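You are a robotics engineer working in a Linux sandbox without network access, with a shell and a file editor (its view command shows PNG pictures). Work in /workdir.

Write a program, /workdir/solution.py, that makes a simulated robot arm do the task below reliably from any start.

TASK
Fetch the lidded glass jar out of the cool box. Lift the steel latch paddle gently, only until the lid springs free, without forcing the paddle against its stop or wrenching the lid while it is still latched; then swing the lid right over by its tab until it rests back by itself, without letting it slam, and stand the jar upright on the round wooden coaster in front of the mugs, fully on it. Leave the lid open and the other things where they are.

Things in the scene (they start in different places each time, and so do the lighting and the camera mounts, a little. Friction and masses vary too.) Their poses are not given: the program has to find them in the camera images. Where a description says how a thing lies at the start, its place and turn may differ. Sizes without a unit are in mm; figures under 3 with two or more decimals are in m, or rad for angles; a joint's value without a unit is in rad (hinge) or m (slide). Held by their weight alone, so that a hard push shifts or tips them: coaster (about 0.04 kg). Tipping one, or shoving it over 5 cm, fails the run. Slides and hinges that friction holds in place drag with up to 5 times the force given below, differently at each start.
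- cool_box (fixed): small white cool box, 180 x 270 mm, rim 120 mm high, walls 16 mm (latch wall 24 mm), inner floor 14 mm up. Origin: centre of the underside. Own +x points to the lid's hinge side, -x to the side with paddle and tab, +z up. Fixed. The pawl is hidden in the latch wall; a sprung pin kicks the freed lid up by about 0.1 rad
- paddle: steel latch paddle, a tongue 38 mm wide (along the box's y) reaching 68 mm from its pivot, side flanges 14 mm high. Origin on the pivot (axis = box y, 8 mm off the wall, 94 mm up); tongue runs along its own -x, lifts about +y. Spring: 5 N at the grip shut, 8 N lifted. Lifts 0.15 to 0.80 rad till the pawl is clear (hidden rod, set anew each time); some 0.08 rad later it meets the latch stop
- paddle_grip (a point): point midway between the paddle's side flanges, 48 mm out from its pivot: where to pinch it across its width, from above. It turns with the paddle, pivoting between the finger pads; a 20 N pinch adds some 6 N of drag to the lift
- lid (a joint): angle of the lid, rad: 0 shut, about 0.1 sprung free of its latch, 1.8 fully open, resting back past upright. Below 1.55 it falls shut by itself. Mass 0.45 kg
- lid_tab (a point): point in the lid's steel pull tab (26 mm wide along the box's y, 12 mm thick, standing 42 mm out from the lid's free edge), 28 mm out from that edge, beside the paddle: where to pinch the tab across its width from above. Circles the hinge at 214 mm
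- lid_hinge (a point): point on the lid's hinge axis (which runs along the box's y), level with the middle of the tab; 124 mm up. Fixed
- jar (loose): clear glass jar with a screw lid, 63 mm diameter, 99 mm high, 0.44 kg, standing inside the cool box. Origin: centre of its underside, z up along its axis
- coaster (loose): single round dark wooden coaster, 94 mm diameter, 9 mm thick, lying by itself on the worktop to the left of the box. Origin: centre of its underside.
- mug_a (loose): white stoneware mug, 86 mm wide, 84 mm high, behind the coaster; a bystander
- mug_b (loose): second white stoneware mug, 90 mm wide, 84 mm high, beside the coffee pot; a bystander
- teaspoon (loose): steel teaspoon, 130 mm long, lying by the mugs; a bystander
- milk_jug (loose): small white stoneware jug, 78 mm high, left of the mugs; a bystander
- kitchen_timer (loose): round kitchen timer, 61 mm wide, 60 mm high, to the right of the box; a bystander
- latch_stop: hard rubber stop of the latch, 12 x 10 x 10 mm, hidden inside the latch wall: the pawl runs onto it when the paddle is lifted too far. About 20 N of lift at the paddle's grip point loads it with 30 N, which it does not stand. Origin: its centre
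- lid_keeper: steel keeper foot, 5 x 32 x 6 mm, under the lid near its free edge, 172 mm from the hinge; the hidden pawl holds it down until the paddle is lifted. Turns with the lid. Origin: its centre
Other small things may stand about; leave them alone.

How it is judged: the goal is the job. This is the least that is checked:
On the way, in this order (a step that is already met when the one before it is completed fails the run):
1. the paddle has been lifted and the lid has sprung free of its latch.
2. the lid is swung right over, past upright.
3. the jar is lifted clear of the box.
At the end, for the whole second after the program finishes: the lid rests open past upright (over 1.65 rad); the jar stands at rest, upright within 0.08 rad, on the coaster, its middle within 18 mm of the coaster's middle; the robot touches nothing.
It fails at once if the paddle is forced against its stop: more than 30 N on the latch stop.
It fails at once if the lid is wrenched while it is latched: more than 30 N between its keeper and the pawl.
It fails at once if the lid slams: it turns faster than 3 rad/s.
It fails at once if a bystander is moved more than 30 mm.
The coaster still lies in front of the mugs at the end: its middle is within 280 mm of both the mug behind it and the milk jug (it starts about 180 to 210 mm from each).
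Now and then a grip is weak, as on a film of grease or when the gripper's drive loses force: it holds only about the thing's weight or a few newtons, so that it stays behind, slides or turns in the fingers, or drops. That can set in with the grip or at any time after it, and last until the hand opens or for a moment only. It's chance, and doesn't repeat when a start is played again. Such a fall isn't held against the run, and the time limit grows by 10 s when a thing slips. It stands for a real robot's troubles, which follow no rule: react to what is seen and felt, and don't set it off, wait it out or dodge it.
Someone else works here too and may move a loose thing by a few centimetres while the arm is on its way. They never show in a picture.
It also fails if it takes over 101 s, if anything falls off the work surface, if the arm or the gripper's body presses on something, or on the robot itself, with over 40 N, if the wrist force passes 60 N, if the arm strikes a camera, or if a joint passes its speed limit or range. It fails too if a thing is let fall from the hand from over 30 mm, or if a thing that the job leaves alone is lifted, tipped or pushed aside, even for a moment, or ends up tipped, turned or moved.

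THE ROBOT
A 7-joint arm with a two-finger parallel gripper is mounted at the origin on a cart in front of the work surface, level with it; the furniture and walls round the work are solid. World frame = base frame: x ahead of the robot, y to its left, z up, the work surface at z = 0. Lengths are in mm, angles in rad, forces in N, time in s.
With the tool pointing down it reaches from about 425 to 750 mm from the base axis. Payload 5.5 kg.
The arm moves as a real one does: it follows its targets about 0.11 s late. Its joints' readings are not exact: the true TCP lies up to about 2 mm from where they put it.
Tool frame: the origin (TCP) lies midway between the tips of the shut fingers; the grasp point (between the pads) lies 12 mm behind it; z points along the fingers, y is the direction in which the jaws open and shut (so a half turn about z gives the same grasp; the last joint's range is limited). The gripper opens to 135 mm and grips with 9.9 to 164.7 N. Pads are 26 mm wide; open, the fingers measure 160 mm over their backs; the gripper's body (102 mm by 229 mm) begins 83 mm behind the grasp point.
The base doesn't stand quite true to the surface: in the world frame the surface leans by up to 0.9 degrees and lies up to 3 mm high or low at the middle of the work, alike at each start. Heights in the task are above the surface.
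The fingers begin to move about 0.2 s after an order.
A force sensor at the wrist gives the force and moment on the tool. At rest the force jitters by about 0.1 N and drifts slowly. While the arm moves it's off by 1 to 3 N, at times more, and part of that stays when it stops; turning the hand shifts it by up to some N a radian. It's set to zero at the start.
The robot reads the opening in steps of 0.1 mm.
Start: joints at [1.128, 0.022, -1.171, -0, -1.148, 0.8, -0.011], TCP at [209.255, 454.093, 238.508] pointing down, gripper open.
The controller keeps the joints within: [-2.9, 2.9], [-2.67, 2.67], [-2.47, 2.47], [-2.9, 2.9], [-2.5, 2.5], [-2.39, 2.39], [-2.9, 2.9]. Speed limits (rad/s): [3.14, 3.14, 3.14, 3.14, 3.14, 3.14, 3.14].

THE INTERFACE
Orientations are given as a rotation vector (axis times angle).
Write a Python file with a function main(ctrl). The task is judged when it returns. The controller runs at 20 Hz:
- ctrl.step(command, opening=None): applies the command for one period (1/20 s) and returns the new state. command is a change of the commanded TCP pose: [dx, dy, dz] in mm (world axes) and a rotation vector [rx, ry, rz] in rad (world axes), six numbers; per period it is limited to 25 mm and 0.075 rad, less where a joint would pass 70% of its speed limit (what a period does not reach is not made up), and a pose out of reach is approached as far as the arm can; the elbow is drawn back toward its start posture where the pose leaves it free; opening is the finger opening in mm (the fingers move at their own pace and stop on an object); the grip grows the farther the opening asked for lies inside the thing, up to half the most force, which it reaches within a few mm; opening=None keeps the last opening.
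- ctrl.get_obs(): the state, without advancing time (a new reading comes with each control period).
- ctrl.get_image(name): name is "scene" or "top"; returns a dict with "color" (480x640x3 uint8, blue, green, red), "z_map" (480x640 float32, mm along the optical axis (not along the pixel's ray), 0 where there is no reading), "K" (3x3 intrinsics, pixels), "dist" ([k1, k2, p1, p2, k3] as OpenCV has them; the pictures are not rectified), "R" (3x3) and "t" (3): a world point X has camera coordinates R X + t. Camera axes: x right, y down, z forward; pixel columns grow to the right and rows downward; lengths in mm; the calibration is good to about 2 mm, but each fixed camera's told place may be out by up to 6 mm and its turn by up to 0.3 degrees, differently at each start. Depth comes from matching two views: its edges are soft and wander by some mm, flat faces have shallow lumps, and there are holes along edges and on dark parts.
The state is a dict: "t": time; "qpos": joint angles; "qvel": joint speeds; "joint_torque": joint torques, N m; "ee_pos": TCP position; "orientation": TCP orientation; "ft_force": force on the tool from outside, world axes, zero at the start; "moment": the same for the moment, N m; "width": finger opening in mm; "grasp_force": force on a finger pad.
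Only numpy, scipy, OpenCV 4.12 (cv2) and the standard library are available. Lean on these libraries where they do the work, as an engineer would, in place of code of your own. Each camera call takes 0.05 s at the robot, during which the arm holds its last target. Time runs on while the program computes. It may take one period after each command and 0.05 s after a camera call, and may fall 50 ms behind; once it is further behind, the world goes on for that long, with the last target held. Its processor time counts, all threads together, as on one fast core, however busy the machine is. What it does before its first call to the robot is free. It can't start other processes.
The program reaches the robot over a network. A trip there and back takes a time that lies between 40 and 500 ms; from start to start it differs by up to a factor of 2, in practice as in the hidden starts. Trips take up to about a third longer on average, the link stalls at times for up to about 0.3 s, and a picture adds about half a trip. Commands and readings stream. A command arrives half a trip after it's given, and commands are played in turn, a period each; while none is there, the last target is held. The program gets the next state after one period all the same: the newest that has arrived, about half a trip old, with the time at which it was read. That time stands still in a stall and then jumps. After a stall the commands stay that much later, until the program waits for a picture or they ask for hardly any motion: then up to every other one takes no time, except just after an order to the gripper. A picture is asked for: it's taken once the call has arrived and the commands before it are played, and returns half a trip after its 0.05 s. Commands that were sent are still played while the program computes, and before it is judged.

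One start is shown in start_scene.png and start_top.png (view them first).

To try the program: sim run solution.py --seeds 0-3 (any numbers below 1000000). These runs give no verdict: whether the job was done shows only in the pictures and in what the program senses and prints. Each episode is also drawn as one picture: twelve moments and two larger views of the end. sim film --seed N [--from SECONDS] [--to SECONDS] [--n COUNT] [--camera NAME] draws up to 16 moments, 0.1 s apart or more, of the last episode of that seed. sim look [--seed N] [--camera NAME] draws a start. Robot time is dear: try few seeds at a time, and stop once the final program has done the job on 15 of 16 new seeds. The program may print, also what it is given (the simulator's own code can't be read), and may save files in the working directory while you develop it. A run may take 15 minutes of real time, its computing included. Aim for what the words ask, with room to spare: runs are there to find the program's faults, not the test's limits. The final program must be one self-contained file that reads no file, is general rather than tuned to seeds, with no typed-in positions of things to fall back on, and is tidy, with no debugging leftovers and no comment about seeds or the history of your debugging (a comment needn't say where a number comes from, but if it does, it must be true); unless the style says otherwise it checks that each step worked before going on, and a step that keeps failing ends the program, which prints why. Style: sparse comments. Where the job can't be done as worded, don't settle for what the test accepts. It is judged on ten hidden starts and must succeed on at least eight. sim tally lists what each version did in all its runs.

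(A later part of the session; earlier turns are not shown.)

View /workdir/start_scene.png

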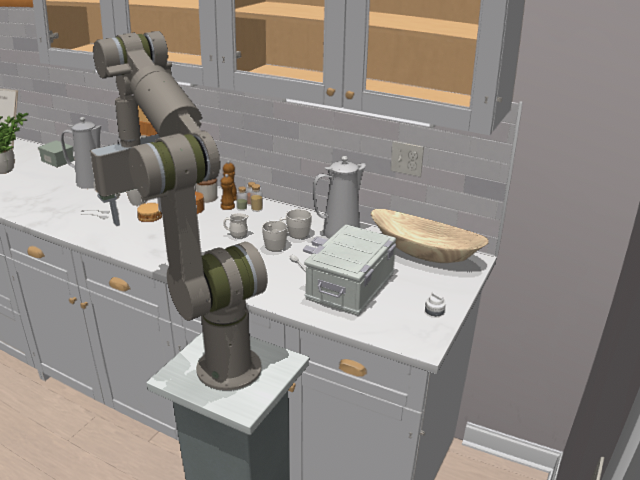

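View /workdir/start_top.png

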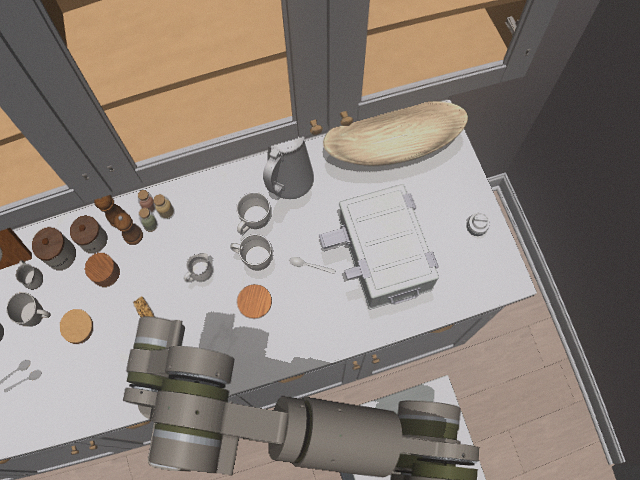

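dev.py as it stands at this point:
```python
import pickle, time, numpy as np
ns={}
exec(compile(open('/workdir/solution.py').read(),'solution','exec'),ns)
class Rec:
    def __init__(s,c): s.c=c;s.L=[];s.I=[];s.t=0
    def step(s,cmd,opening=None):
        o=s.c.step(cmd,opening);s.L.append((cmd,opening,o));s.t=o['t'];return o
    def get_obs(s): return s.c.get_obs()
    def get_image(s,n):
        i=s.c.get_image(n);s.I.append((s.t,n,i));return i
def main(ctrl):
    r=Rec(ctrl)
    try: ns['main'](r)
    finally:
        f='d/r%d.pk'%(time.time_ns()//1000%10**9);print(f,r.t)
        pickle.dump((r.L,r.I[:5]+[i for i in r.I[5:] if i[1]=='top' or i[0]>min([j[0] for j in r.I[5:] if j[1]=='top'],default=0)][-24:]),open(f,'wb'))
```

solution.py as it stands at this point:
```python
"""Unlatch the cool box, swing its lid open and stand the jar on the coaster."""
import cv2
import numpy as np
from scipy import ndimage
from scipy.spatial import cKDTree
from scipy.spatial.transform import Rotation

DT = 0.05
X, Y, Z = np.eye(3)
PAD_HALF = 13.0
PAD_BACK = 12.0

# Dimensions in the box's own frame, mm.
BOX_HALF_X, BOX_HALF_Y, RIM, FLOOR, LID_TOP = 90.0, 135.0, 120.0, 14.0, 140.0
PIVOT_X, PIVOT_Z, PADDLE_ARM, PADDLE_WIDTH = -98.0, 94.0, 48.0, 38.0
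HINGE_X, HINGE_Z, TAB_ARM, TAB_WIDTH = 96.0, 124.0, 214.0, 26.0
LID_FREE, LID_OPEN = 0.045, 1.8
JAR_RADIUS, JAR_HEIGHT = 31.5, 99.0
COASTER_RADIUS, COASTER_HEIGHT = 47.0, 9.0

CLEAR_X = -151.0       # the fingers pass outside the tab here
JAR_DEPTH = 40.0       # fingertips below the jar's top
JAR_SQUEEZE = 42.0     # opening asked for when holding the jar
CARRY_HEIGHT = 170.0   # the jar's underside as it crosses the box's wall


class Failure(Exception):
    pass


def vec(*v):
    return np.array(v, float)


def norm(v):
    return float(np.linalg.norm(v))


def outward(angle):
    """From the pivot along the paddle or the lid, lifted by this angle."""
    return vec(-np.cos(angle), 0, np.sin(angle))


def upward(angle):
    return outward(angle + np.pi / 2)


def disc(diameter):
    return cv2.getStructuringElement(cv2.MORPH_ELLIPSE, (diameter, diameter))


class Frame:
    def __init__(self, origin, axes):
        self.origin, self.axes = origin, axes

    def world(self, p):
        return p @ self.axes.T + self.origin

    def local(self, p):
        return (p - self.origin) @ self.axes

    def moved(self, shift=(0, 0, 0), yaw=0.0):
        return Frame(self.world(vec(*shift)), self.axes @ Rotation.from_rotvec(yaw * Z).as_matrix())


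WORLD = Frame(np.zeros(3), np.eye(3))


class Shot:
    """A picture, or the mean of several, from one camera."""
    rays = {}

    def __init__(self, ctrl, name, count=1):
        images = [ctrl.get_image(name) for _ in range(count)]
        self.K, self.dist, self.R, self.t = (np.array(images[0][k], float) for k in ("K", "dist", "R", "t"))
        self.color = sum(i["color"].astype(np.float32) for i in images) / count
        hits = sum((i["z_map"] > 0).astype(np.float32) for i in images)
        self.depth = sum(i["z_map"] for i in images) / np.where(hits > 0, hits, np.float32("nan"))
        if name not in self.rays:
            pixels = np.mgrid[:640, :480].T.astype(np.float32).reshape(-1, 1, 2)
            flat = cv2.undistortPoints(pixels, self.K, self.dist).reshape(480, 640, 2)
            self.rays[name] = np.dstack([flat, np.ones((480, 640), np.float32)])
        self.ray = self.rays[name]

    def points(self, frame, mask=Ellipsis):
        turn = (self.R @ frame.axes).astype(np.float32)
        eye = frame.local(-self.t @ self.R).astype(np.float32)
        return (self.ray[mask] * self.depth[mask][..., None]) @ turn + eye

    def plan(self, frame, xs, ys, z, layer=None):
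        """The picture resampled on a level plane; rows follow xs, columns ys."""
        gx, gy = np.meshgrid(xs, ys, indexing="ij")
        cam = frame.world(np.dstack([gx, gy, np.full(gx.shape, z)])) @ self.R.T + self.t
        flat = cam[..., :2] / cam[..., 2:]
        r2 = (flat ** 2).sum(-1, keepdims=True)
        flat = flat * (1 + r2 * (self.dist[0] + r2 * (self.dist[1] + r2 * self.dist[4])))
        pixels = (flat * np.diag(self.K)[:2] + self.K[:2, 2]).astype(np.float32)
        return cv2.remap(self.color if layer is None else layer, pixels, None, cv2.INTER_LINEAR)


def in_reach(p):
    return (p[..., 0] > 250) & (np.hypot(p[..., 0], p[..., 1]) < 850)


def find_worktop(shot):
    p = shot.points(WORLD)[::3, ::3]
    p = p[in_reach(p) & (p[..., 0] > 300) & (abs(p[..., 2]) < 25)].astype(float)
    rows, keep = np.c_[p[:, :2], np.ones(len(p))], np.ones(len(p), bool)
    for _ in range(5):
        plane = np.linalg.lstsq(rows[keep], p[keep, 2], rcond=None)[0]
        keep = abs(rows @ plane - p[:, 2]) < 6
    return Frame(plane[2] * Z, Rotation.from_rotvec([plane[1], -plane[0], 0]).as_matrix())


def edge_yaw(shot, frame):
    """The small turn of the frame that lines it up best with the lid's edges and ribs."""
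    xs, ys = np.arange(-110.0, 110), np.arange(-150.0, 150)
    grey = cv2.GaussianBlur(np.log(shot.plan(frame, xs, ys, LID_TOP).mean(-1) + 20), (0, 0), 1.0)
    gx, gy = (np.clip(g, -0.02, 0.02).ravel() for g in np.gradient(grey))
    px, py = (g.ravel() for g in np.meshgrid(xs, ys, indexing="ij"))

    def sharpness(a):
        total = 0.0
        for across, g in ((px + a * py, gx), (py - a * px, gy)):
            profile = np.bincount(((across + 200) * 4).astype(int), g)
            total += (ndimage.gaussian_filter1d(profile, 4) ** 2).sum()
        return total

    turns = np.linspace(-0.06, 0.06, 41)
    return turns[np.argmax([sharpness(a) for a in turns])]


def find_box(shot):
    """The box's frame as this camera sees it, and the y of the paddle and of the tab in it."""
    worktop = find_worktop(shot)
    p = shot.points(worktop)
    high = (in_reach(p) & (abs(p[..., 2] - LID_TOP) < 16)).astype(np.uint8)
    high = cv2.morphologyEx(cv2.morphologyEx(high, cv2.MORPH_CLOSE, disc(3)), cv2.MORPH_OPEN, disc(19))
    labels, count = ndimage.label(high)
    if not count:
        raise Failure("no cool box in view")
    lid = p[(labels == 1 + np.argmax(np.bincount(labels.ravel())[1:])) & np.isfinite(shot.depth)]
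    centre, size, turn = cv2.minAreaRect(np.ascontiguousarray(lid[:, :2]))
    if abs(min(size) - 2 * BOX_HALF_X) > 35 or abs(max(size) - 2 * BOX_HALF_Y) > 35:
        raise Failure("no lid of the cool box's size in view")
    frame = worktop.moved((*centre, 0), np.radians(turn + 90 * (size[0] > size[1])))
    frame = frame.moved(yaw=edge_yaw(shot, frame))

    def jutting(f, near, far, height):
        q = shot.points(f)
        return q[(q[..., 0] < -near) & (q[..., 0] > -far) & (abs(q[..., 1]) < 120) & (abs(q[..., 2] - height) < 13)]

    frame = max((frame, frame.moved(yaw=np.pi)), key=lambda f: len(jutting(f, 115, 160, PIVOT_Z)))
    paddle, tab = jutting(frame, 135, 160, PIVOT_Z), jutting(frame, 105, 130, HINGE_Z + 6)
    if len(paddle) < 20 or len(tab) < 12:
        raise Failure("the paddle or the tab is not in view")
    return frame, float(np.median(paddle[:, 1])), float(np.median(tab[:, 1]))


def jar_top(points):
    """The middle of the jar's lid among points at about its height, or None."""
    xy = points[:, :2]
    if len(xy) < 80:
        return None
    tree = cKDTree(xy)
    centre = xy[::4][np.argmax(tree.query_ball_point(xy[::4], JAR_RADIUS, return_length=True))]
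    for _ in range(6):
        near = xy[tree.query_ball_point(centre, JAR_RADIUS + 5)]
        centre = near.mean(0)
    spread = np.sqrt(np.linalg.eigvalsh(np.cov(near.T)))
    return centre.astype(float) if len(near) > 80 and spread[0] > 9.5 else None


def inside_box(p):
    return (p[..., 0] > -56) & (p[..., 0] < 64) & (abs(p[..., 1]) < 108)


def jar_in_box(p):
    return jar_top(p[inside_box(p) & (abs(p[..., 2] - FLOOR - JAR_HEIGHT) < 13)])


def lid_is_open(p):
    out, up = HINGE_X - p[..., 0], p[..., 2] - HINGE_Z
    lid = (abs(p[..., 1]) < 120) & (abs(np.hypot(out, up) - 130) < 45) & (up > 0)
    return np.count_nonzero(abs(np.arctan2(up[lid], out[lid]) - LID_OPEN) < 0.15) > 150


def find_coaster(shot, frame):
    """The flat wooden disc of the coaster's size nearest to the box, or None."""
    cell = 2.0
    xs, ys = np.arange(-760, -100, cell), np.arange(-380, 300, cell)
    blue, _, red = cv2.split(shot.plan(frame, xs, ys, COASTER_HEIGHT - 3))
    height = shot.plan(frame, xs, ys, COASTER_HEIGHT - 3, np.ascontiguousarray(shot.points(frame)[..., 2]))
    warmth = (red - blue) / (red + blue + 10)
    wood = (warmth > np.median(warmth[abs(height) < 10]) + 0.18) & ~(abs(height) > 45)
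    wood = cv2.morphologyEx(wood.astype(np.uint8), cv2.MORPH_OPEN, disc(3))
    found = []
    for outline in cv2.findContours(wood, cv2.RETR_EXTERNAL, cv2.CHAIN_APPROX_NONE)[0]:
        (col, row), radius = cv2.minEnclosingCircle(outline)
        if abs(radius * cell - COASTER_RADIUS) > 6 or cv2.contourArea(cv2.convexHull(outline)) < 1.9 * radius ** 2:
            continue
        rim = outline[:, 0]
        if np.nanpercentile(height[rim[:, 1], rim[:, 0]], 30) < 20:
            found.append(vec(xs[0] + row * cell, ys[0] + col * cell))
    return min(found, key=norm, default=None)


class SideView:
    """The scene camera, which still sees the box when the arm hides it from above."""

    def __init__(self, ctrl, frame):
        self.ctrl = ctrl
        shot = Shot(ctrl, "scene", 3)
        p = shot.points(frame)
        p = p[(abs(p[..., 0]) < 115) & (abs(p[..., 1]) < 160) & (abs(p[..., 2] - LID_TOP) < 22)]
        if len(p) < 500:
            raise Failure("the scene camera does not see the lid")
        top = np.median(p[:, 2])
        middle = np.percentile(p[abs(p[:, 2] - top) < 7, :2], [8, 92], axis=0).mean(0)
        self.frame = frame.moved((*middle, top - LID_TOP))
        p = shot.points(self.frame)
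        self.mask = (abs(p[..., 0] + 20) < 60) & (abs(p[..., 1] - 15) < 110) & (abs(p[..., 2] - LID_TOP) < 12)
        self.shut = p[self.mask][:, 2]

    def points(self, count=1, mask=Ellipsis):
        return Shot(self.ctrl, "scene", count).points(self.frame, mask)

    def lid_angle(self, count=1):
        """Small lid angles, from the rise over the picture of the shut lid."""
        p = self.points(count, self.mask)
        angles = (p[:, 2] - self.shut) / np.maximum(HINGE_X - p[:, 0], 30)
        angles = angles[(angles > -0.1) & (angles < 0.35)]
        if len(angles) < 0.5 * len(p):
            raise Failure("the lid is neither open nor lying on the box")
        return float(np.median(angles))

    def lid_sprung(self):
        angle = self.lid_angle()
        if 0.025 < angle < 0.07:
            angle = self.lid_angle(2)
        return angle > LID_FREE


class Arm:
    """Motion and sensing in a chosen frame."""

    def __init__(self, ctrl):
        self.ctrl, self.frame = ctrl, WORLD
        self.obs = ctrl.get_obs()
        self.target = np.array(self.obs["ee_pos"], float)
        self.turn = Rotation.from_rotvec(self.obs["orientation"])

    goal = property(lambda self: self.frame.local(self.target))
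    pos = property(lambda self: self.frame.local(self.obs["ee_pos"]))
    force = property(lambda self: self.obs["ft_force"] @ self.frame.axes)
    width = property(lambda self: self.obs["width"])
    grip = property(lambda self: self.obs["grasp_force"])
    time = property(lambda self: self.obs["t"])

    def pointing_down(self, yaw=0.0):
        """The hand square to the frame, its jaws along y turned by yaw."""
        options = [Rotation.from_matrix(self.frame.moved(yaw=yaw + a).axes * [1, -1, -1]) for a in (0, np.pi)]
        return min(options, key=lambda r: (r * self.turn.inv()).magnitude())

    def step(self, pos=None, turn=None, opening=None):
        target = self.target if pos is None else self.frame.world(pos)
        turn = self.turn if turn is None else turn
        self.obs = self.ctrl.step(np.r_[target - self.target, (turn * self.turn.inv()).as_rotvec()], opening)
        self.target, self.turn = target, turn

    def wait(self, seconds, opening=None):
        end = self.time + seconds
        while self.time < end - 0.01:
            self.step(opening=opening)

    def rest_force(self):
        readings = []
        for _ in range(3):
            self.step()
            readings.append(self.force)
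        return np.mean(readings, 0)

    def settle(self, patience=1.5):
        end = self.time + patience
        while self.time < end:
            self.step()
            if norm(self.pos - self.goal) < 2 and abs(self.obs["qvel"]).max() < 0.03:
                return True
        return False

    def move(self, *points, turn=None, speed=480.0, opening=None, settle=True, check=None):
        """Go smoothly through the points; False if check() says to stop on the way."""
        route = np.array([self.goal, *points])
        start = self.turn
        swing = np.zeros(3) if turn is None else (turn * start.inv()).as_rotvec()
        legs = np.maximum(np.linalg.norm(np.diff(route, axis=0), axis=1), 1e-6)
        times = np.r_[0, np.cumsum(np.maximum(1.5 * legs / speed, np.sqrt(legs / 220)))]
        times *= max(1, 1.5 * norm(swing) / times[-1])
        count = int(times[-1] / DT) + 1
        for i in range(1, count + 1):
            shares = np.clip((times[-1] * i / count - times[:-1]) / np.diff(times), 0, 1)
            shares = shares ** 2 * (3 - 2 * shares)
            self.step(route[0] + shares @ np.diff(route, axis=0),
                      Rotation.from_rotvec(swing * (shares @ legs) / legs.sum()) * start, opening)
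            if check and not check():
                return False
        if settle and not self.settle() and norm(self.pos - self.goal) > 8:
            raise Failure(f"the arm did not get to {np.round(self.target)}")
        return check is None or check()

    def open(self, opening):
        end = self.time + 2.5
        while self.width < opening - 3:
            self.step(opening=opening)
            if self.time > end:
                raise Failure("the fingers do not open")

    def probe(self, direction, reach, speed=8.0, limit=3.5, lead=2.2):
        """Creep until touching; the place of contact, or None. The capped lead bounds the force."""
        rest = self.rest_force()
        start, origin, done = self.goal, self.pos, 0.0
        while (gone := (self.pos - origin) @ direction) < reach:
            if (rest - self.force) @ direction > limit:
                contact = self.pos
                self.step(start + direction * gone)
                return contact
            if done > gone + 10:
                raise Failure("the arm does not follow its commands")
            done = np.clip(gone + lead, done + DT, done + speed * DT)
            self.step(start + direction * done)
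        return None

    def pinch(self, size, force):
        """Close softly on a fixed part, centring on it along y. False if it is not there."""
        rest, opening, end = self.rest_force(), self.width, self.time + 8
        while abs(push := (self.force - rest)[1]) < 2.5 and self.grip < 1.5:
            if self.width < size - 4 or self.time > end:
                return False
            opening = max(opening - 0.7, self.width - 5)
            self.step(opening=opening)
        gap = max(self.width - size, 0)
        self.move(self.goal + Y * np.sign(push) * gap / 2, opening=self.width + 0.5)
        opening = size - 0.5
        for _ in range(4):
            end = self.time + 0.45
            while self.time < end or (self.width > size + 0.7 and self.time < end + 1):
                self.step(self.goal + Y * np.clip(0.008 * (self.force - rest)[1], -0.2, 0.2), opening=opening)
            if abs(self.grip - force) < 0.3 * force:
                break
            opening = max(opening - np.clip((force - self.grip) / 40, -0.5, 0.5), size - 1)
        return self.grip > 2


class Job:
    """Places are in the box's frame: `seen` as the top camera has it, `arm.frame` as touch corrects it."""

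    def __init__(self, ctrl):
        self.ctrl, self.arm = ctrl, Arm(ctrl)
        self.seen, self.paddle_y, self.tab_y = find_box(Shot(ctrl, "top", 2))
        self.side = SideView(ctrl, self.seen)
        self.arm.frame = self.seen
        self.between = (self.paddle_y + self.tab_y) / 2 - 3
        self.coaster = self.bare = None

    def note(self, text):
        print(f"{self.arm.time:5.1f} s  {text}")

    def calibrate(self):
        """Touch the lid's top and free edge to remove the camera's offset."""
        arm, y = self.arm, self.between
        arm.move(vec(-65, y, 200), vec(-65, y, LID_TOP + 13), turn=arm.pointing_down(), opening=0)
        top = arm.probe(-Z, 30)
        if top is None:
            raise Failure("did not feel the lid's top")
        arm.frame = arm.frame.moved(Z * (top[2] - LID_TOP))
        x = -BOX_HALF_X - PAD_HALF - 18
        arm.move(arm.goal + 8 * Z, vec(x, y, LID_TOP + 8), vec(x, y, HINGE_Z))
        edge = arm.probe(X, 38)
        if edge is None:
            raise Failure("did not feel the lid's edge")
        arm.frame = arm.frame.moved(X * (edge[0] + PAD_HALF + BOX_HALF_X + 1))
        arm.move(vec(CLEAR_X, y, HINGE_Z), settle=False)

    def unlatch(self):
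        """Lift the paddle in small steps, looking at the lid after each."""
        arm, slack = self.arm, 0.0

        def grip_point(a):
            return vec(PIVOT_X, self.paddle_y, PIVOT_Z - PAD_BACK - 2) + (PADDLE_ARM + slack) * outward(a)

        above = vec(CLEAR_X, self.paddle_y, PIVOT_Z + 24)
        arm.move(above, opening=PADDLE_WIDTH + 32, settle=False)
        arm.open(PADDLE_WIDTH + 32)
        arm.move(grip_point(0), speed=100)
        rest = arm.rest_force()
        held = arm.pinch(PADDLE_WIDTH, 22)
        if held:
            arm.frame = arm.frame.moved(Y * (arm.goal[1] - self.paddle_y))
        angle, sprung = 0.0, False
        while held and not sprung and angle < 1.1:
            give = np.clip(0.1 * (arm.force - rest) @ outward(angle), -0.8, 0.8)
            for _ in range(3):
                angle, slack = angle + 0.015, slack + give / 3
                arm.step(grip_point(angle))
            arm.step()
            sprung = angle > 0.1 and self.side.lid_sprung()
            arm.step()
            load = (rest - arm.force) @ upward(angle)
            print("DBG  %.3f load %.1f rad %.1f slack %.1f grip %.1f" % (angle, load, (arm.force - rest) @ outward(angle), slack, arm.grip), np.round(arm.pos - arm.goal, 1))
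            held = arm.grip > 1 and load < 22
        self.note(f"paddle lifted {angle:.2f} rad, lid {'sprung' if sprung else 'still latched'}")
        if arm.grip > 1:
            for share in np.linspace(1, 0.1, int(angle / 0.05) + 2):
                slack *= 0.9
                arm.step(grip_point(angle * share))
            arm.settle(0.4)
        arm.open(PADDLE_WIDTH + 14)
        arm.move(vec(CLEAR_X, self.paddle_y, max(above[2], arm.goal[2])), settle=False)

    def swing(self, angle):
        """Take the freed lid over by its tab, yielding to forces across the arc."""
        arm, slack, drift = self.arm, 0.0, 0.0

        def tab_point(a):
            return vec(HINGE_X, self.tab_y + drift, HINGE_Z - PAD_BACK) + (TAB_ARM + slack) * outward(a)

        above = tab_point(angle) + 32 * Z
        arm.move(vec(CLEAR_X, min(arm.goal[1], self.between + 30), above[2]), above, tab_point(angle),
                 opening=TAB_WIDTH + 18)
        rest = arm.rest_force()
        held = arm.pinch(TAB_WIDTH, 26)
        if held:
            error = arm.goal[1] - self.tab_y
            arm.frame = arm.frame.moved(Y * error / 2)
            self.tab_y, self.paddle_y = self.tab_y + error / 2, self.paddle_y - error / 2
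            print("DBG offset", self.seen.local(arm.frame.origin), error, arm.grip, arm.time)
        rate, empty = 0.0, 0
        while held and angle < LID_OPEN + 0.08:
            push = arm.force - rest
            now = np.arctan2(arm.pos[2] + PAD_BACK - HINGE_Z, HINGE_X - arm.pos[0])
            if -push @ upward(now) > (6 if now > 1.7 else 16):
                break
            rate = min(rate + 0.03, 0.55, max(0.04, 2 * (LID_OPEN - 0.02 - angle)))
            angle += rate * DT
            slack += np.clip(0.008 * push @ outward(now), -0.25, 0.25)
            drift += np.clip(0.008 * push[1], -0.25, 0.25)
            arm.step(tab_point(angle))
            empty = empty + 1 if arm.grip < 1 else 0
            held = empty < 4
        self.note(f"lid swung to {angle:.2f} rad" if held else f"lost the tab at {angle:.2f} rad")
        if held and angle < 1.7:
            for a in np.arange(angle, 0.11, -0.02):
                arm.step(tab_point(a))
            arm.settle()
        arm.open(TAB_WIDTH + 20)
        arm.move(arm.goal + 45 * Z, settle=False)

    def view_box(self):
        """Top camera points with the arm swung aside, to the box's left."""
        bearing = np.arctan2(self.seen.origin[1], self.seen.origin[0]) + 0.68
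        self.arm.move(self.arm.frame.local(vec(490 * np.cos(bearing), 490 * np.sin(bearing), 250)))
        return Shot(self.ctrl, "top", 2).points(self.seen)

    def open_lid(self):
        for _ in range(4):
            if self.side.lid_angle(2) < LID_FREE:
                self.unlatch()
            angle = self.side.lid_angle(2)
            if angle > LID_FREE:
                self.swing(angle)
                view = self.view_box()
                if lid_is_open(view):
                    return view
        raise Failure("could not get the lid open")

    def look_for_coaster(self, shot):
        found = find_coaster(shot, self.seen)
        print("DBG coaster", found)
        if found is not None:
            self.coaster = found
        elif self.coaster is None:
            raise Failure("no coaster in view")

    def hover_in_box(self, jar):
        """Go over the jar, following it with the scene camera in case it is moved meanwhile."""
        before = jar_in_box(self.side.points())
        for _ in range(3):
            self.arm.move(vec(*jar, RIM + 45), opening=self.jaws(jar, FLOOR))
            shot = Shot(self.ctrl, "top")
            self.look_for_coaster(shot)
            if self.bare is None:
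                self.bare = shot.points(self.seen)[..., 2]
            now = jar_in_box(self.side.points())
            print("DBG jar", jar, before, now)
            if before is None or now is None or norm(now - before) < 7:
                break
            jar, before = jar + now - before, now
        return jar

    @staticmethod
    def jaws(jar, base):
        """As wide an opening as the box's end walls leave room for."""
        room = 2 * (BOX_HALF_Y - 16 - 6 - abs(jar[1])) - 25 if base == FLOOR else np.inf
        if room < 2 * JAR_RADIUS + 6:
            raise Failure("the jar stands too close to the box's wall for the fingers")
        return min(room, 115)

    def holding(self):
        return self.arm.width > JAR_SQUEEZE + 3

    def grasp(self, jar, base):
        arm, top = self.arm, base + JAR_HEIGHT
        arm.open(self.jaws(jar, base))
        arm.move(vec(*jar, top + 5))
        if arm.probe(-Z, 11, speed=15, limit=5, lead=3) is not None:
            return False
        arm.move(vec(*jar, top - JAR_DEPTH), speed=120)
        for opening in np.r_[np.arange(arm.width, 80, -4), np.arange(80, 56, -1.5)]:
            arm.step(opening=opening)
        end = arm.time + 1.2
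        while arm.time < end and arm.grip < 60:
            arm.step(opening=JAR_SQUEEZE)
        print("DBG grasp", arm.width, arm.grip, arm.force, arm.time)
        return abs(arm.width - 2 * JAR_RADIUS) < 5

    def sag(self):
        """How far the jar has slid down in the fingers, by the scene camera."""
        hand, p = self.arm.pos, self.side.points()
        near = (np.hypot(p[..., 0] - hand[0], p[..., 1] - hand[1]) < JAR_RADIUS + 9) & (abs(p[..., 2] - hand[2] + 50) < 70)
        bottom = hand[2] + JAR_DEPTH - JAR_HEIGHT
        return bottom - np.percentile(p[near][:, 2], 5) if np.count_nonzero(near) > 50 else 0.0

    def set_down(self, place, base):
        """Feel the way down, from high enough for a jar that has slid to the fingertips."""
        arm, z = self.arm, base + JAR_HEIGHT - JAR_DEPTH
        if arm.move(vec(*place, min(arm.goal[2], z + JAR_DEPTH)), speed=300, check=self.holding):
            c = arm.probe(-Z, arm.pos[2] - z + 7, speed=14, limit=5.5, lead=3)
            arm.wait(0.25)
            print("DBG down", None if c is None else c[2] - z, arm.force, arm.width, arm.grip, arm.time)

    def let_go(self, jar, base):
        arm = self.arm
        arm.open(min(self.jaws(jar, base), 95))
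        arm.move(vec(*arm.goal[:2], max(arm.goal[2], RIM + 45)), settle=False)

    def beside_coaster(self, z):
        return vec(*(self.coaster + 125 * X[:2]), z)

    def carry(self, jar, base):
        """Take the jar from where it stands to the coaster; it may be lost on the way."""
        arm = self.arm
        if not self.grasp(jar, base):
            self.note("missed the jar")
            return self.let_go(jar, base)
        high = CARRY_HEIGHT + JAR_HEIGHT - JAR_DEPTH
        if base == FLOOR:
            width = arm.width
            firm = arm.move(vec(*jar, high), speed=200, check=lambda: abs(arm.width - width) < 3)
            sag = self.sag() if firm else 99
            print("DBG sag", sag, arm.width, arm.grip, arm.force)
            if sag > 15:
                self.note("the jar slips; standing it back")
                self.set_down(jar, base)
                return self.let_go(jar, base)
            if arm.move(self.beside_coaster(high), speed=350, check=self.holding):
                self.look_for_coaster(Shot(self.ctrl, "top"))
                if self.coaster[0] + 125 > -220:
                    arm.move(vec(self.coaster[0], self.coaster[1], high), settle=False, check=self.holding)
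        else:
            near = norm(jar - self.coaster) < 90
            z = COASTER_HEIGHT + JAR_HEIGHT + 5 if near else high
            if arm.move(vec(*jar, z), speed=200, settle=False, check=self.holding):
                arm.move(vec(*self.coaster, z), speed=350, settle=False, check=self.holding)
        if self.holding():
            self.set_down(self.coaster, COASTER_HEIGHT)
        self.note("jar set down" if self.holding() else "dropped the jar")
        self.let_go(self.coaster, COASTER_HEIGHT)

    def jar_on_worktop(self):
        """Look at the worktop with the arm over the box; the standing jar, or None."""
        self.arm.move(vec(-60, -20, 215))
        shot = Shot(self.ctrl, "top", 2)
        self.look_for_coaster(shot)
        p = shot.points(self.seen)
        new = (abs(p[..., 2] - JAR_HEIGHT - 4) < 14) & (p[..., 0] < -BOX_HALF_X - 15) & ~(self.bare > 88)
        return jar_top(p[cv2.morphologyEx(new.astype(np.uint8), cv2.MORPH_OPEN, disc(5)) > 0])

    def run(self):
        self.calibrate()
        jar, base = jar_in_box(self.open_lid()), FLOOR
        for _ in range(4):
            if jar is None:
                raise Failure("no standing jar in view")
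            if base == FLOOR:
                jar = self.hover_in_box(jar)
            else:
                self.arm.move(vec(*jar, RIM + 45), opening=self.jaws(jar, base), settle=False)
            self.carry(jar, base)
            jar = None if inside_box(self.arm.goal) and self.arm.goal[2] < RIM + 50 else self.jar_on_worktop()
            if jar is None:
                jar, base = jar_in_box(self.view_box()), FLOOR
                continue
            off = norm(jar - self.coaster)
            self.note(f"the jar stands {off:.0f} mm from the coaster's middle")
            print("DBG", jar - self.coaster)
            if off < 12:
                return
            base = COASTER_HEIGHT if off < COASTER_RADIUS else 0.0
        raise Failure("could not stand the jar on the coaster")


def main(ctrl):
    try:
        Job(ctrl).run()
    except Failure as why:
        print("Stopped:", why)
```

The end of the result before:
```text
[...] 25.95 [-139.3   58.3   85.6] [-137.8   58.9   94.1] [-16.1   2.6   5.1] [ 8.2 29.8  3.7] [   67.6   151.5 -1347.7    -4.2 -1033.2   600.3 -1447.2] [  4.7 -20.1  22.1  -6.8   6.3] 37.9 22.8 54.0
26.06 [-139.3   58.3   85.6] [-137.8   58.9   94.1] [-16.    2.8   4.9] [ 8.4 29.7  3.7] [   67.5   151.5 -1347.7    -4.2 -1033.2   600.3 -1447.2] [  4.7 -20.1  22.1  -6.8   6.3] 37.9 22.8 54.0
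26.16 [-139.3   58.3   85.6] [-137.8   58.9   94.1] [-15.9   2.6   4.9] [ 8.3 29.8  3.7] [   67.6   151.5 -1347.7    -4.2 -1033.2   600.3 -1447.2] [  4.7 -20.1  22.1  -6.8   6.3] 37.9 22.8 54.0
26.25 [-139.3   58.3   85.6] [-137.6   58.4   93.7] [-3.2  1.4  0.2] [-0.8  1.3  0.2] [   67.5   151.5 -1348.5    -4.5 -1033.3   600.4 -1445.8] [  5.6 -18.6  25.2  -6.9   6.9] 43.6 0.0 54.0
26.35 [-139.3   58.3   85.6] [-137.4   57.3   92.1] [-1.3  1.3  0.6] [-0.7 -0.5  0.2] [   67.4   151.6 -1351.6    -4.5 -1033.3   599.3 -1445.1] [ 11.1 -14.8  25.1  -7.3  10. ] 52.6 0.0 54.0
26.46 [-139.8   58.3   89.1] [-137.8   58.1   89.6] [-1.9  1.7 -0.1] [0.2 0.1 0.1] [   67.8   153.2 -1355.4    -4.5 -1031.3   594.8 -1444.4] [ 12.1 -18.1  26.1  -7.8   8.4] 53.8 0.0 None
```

```bash
cd /workdir; python3 - <<'E'
s=open('solution.py').read()
def rep(a,b):
    global s
    assert s.count(a)==1,a
    s=s.replace(a,b)
rep('''        if arm.grip > 1:
            for share in np.linspace(1, 0.1, int(angle / 0.05) + 2):
                slack *= 0.9
                arm.step(grip_point(angle * share))
            arm.settle(0.4)
''','''        # Pushing the paddle down could jam the pawl on the keeper, so its spring takes it back.
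        for opening in np.linspace(-0.5, 0.3, 10):
            arm.step(opening=PADDLE_WIDTH + opening)
''')
rep("angle, sprung = 0.0, False","angle, sprung, loads = 0.0, False, []")
rep("held = arm.grip > 1 and load < 22","""at_stop = load > 22 or (len(loads) > 3 and load > max(loads) + 4.5)
            held = arm.grip > 1 and not at_stop
            loads.append(load)""")
rep('''        if 0.025 < angle < 0.07:
            angle = self.lid_angle(2)
''','''        if 0.018 < angle < 0.06:
            angle = (angle + 3 * self.lid_angle(3)) / 4
''')
rep('''        return float(np.median(angles))
''','''        print("DBG lid %.3f" % np.median(angles), count)
        return float(np.median(angles))
''')
rep("LID_FREE, LID_OPEN = 0.045","LID_FREE, LID_OPEN = 0.033")
rep('Shot(ctrl, "scene", 3)','Shot(ctrl, "scene", 4)')
rep("rate + 0.03, 0.55","rate + 0.03, 0.45")
rep("return abs(arm.width - 2 * JAR_RADIUS) < 5","return -8 < arm.width - 2 * JAR_RADIUS < 4")
rep('''        for _ in range(4):
            if self.side.lid_angle(2) < LID_FREE:
                self.unlatch()
            angle = self.side.lid_angle(2)
''','''        for attempt in range(4):
            if attempt == 0 or self.side.lid_angle(3) < LID_FREE:
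                self.unlatch()
            angle = self.side.lid_angle(3)
''')
rep("def settle(self, patience=1.5):\n        end = self.time + patience","def settle(self):\n        end = self.time + 1.5")
open('solution.py','w').write(s)
E
rm d/r9*; sim run dev.py --seeds 2-5
```

```text
seed 2: ran (58.91 s)
  peaks (forces smoothed over 0.04 s; joint_speed as a share of its limit): {'wrist_N': 23.48, 'joint_speed': 0.42}; upsets: ['coaster was moved 19 mm at 48.6 s']
  printed:
    DBG  0.045 load 3.5 rad -5.0 slack 0.4 grip 22.0 [ 1.1 -0.3 -1.8]
    DBG  0.090 load 6.4 rad -8.1 slack -0.1 grip 22.0 [ 0.5 -0.3 -3.8]
    DBG lid 0.012 1
    DBG  0.135 load 14.0 rad -6.7 slack -0.9 grip 22.2 [-0.6 -0.4 -4.9]
    DBG lid -0.003 1
    DBG  0.180 load 13.5 rad -5.6 slack -1.6 grip 22.1 [-1.6 -0.3 -5.6]
    DBG lid 0.001 1
    DBG  0.225 load 13.0 rad 0.7 slack -2.2 grip 20.3 [-2.3 -0.3 -1.1]
    DBG lid -0.000 1
    DBG  0.270 load 13.5 rad 3.3 slack -2.1 grip 20.5 [-2.3 -0.3 -0.2]
    DBG lid 0.009 1
    DBG  0.315 load 14.8 rad 2.4 slack -1.8 grip 20.5 [-2.3 -0.3 -0.7]
    DBG lid 0.000 1
    DBG  0.360 load 13.7 rad 1.2 slack -1.5 grip 20.5 [-2.2 -0.3 -0.3]
    DBG lid 0.005 1
    DBG  0.405 load 13.8 rad 1.2 slack -1.4 grip 20.3 [-2.3 -0.3 -0.2]
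    DBG lid -0.002 1
    DBG  0.450 load 13.7 rad 1.8 slack -1.3 grip 20.2 [-2.4 -0.3 -0.2]
    DBG lid -0.010 1
    DBG  0.495 load 13.7 rad 1.7 slack -1.1 grip 20.1 [-2.4 -0.3 -0.1]
    DBG lid -0.006 1
    DBG  0.540 load 13.4 rad 2.0 slack -0.9 grip 20.0 [-2.5 -0.3 -0.1]
    DBG lid 0.076 1
    DBG  0.585 load 13.4 rad 0.7 slack -0.8 grip 19.9 [-2.6 -0.3 -0.1]
     22.2 s  paddle lifted 0.59 rad, lid sprung
    DBG lid 0.065 3
    DBG offset [ 1.14052164 -2.87053382 -3.44555339] 3.766433143182489 26.580014526844025 28.775
     33.8 s  lid swung to 1.77 rad
    DBG coaster [-470.07275391 -121.33172607]
    DBG jar [ 9.70746708 13.72738647] None None
    DBG grasp 60.417 82.3582235538197 [-0.23221782 -0.31534277 -0.11780604] 44.0333
    DBG sag -0.6407413563580349 60.417 82.34630721904978 [ 0.14112562  0.23767462 -4.65217347]
    DBG coaster [-470.07275391 -121.33172607]
    DBG down 2.789055830142601 [ 1.14283864 -1.80604661 18.05823641] 59.732 82.35265676674317 54.1333
     54.1 s  jar set down
    DBG coaster None
     57.1 s  the jar stands 4 mm from the coaster's middle
    DBG [3.82922363 1.0708313 ]
    d/r365806460.pk 57.1333
seed 3: ran (53.28 s, 0.07 s of it while the program computed)
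  peaks (forces smoothed over 0.04 s; joint_speed as a share of its limit): {'wrist_N': 31.35, 'joint_speed': 0.48}; upsets: ['coaster was moved 25 mm at 2.0 s']
  printed:
    DBG  0.045 load 1.4 rad 0.2 slack 0.0 grip 21.4 [-0.   0.3 -2.3]
    DBG  0.090 load 12.9 rad 1.5 slack 0.0 grip 20.7 [-0.2  0.4 -2.6]
    DBG lid -0.008 1
    DBG  0.135 load 12.8 rad -1.3 slack 0.2 grip 20.9 [-0.2  0.3 -0.9]
    DBG lid -0.002 1
    DBG  0.180 load 13.2 rad -5.1 slack 0.1 grip 20.9 [-0.6  0.3 -1.4]
    DBG lid -0.001 1
    DBG  0.225 load 13.8 rad 2.8 slack -0.4 grip 20.7 [-1.3  0.3 -1.7]
    DBG lid -0.003 1
    DBG  0.270 load 14.1 rad 2.0 slack -0.2 grip 20.8 [-1.3  0.3 -2.1]
    DBG lid -0.012 1
    DBG  0.315 load 14.3 rad 2.4 slack 0.0 grip 20.7 [-1.4  0.3 -2.5]
    DBG lid -0.008 1
    DBG  0.360 load 14.9 rad 2.6 slack 0.3 grip 20.7 [-1.5  0.3 -2.9]
    DBG lid 0.009 1
    DBG  0.405 load 15.1 rad 3.0 slack 0.5 grip 20.8 [-1.6  0.2 -3.2]
    DBG lid -0.006 1
    DBG  0.450 load 15.5 rad 2.9 slack 0.9 grip 20.9 [-1.7  0.2 -3.6]
    DBG lid -0.007 1
    DBG  0.495 load 15.6 rad 1.6 slack 1.1 grip 20.8 [-1.6  0.2 -3.1]
    DBG lid -0.013 1
    DBG  0.540 load 15.3 rad 0.6 slack 1.3 grip 20.8 [-2.   0.2 -3.5]
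    DBG lid 0.048 1
    DBG lid 0.059 3
    DBG  0.585 load 15.0 rad 0.7 slack 1.4 grip 20.8 [-2.1  0.2 -3.1]
     20.3 s  paddle lifted 0.59 rad, lid sprung
    DBG lid 0.053 3
    DBG offset [-6.26586527 -1.36696062  2.44805695] -3.4490263192159603 24.916380643844604 26.525
     31.7 s  lid swung to 1.77 rad
    DBG coaster [-371.6854248    20.84436035]
    DBG jar [-1.73144615 -5.95504332] [-5.35490179  1.6606456 ] [-5.74129963  6.15605402]
    DBG grasp 60.006 69.3399070575515 [-0.31472704 -1.70027445  0.45542048] 41.0
    DBG sag -3.6175523930425015 59.869 82.3488962479314 [-0.65919609 -0.32748374 -5.06645419]
    DBG coaster [-371.6854248    20.84436035]
    DBG down 0.9325005409416889 [ 1.6464219  -6.33267107 30.55323734] 59.869 82.35208102407341 48.8333
     48.8 s  jar set down
    DBG coaster [-371.37887573   20.15527344]
     51.6 s  the jar stands 5 mm from the coaster's middle
    DBG [ 0.962677  -4.5705471]
    d/r356664046.pk 51.5833
seed 4: ran (55.17 s)
  peaks (forces smoothed over 0.04 s; joint_speed as a share of its limit): {'wrist_N': 35.41, 'joint_speed': 0.45}
  printed:
    DBG  0.045 load 8.5 rad -2.7 slack -0.3 grip 23.9 [-0.8  0.  -1.4]
    DBG  0.090 load 16.2 rad 2.9 slack -0.6 grip 23.4 [-1.2  0.1 -2.2]
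    DBG lid -0.004 1
    DBG  0.135 load 16.1 rad 2.9 slack -0.3 grip 22.4 [-1.1  0.2 -1.7]
    DBG lid -0.011 1
    DBG  0.180 load 15.6 rad 3.9 slack 0.0 grip 22.4 [-1.1  0.2 -1.8]
    DBG lid -0.009 1
    DBG  0.225 load 16.7 rad 3.0 slack 0.4 grip 22.5 [-1.   0.2 -2.2]
    DBG lid -0.008 1
    DBG  0.270 load 15.8 rad 1.3 slack 0.7 grip 22.7 [-0.8  0.2 -1.4]
    DBG lid -0.006 1
    DBG  0.315 load 15.9 rad 1.6 slack 0.8 grip 22.7 [-0.9  0.2 -1.5]
    DBG lid -0.014 1
    DBG  0.360 load 16.3 rad 2.1 slack 1.0 grip 22.5 [-1.   0.2 -1.4]
    DBG lid -0.012 1
    DBG  0.405 load 16.8 rad 2.2 slack 1.2 grip 22.4 [-1.1  0.2 -1.4]
    DBG lid -0.017 1
    DBG  0.450 load 15.9 rad 1.9 slack 1.4 grip 22.3 [-1.1  0.2 -1.3]
    DBG lid -0.002 1
    DBG  0.495 load 16.6 rad 1.9 slack 1.6 grip 22.1 [-1.2  0.2 -1.3]
    DBG lid -0.010 1
    DBG  0.540 load 15.5 rad 2.3 slack 1.8 grip 22.0 [-1.3  0.2 -1.2]
    DBG lid 0.063 1
    DBG  0.585 load 16.5 rad 1.1 slack 2.0 grip 21.9 [-1.4  0.2 -1.2]
     21.7 s  paddle lifted 0.59 rad, lid sprung
    DBG lid 0.083 3
    DBG offset [0.52710134 5.18845806 2.26506449] 0.3861211004652034 20.561117827892303 27.7667
     33.0 s  lid swung to 1.78 rad
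    DBG coaster [-369.37405396  -49.51144409]
    DBG jar [ 11.07899952 -13.10677528] [11.89763737 -4.55714607] [ 9.60323811 -3.72824407]
    DBG grasp 60.142999999999994 82.38132349501029 [-0.5718163   1.34966322 -0.6703208 ] 42.7917
    DBG sag 2.3291710958810654 60.006 82.34929352945983 [ 0.30749006  1.16087607 -4.62144263]
    DBG coaster [-369.37405396  -49.51144409]
    DBG down -0.515440137865113 [ 3.177765   -3.05497681 24.11533702] 60.006 82.34985927234447 50.75
     50.8 s  jar set down
    DBG coaster [-369.47921753  -49.74514771]
     53.5 s  the jar stands 6 mm from the coaster's middle
    DBG [ 3.04962158 -5.36316681]
    d/r360239805.pk 53.45
seed 5: ran (55.45 s, 0.07 s of it while the program computed)
  peaks (forces smoothed over 0.04 s; joint_speed as a share of its limit): {'wrist_N': 32.86, 'joint_speed': 0.45}
  printed:
    DBG  0.045 load 6.3 rad -4.5 slack -0.6 grip 23.9 [-0.8  0.2 -2.8]
    DBG  0.090 load 14.1 rad 4.1 slack -1.0 grip 22.3 [-1.4  0.3 -2.6]
    DBG lid -0.007 1
    DBG  0.135 load 14.7 rad 5.1 slack -0.6 grip 21.8 [-1.1  0.3 -2. ]
    DBG lid -0.006 1
    DBG  0.180 load 14.4 rad 1.0 slack -0.1 grip 22.0 [-0.8  0.2 -2.2]
    DBG lid -0.000 1
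    DBG  0.225 load 15.3 rad 5.6 slack -0.0 grip 22.2 [-0.9  0.3 -2.5]
    DBG lid -0.006 1
    DBG  0.270 load 15.4 rad 2.9 slack 0.6 grip 22.6 [-0.6  0.2 -3. ]
    DBG lid 0.010 1
    DBG  0.315 load 16.3 rad 2.7 slack 0.8 grip 22.7 [-0.7  0.2 -3.5]
    DBG lid 0.012 1
    DBG  0.360 load 16.4 rad 3.2 slack 1.1 grip 22.7 [-0.8  0.2 -4. ]
    DBG lid 0.007 1
    DBG  0.405 load 15.5 rad 2.6 slack 1.4 grip 22.8 [-0.8  0.2 -4. ]
    DBG lid 0.003 1
    DBG  0.450 load 16.2 rad 2.2 slack 1.7 grip 22.7 [-0.9  0.2 -3.9]
    DBG lid 0.011 1
    DBG  0.495 load 15.5 rad 2.6 slack 1.9 grip 22.6 [-1.   0.2 -3.9]
    DBG lid -0.003 1
    DBG  0.540 load 16.0 rad 2.4 slack 2.2 grip 22.5 [-1.1  0.2 -3.8]
    DBG lid 0.028 1
    DBG lid 0.089 3
    DBG  0.585 load 16.3 rad 2.3 slack 2.4 grip 22.4 [-1.1  0.2 -3.8]
     21.2 s  paddle lifted 0.59 rad, lid sprung
    DBG lid 0.078 3
    DBG offset [-0.64647931  1.97686449 -0.838164  ] 1.0478546285611117 21.08094424009323 27.1167
     32.9 s  lid swung to 1.80 rad
    DBG coaster [-284.06494141  -66.5324707 ]
    DBG jar [  0.73232299 -11.15692425] [-6.38857365 -8.014431  ] [ -4.51590729 -11.90079784]
    DBG grasp 60.553999999999995 82.39160197495949 [-0.10719138 -1.17122707 -1.40518849] 42.5
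    DBG sag -4.336600405242677 60.553999999999995 82.34957617940381 [ 1.13046877 -0.90296596 -4.07338124]
    DBG coaster [-283.72528076  -66.69232178]
    DBG down -0.15708594299886158 [ 5.2201735  -7.58962164 31.447265  ] 60.553999999999995 82.3510942547 51.2083
     51.2 s  jar set down
    DBG coaster [-283.58822632  -66.41177368]
     53.8 s  the jar stands 2 mm from the coaster's middle
    DBG [-0.47088623 -1.93952179]
    d/r368494623.pk 53.7583
seed 2 drawn, picture: /workdir/pics/film_14_2.png
seed 3 drawn, picture: /workdir/pics/film_14_3.png
seed 4 drawn, picture: /workdir/pics/film_14_4.png
seed 5 drawn, picture: /workdir/pics/film_14_5.png
4 run
```

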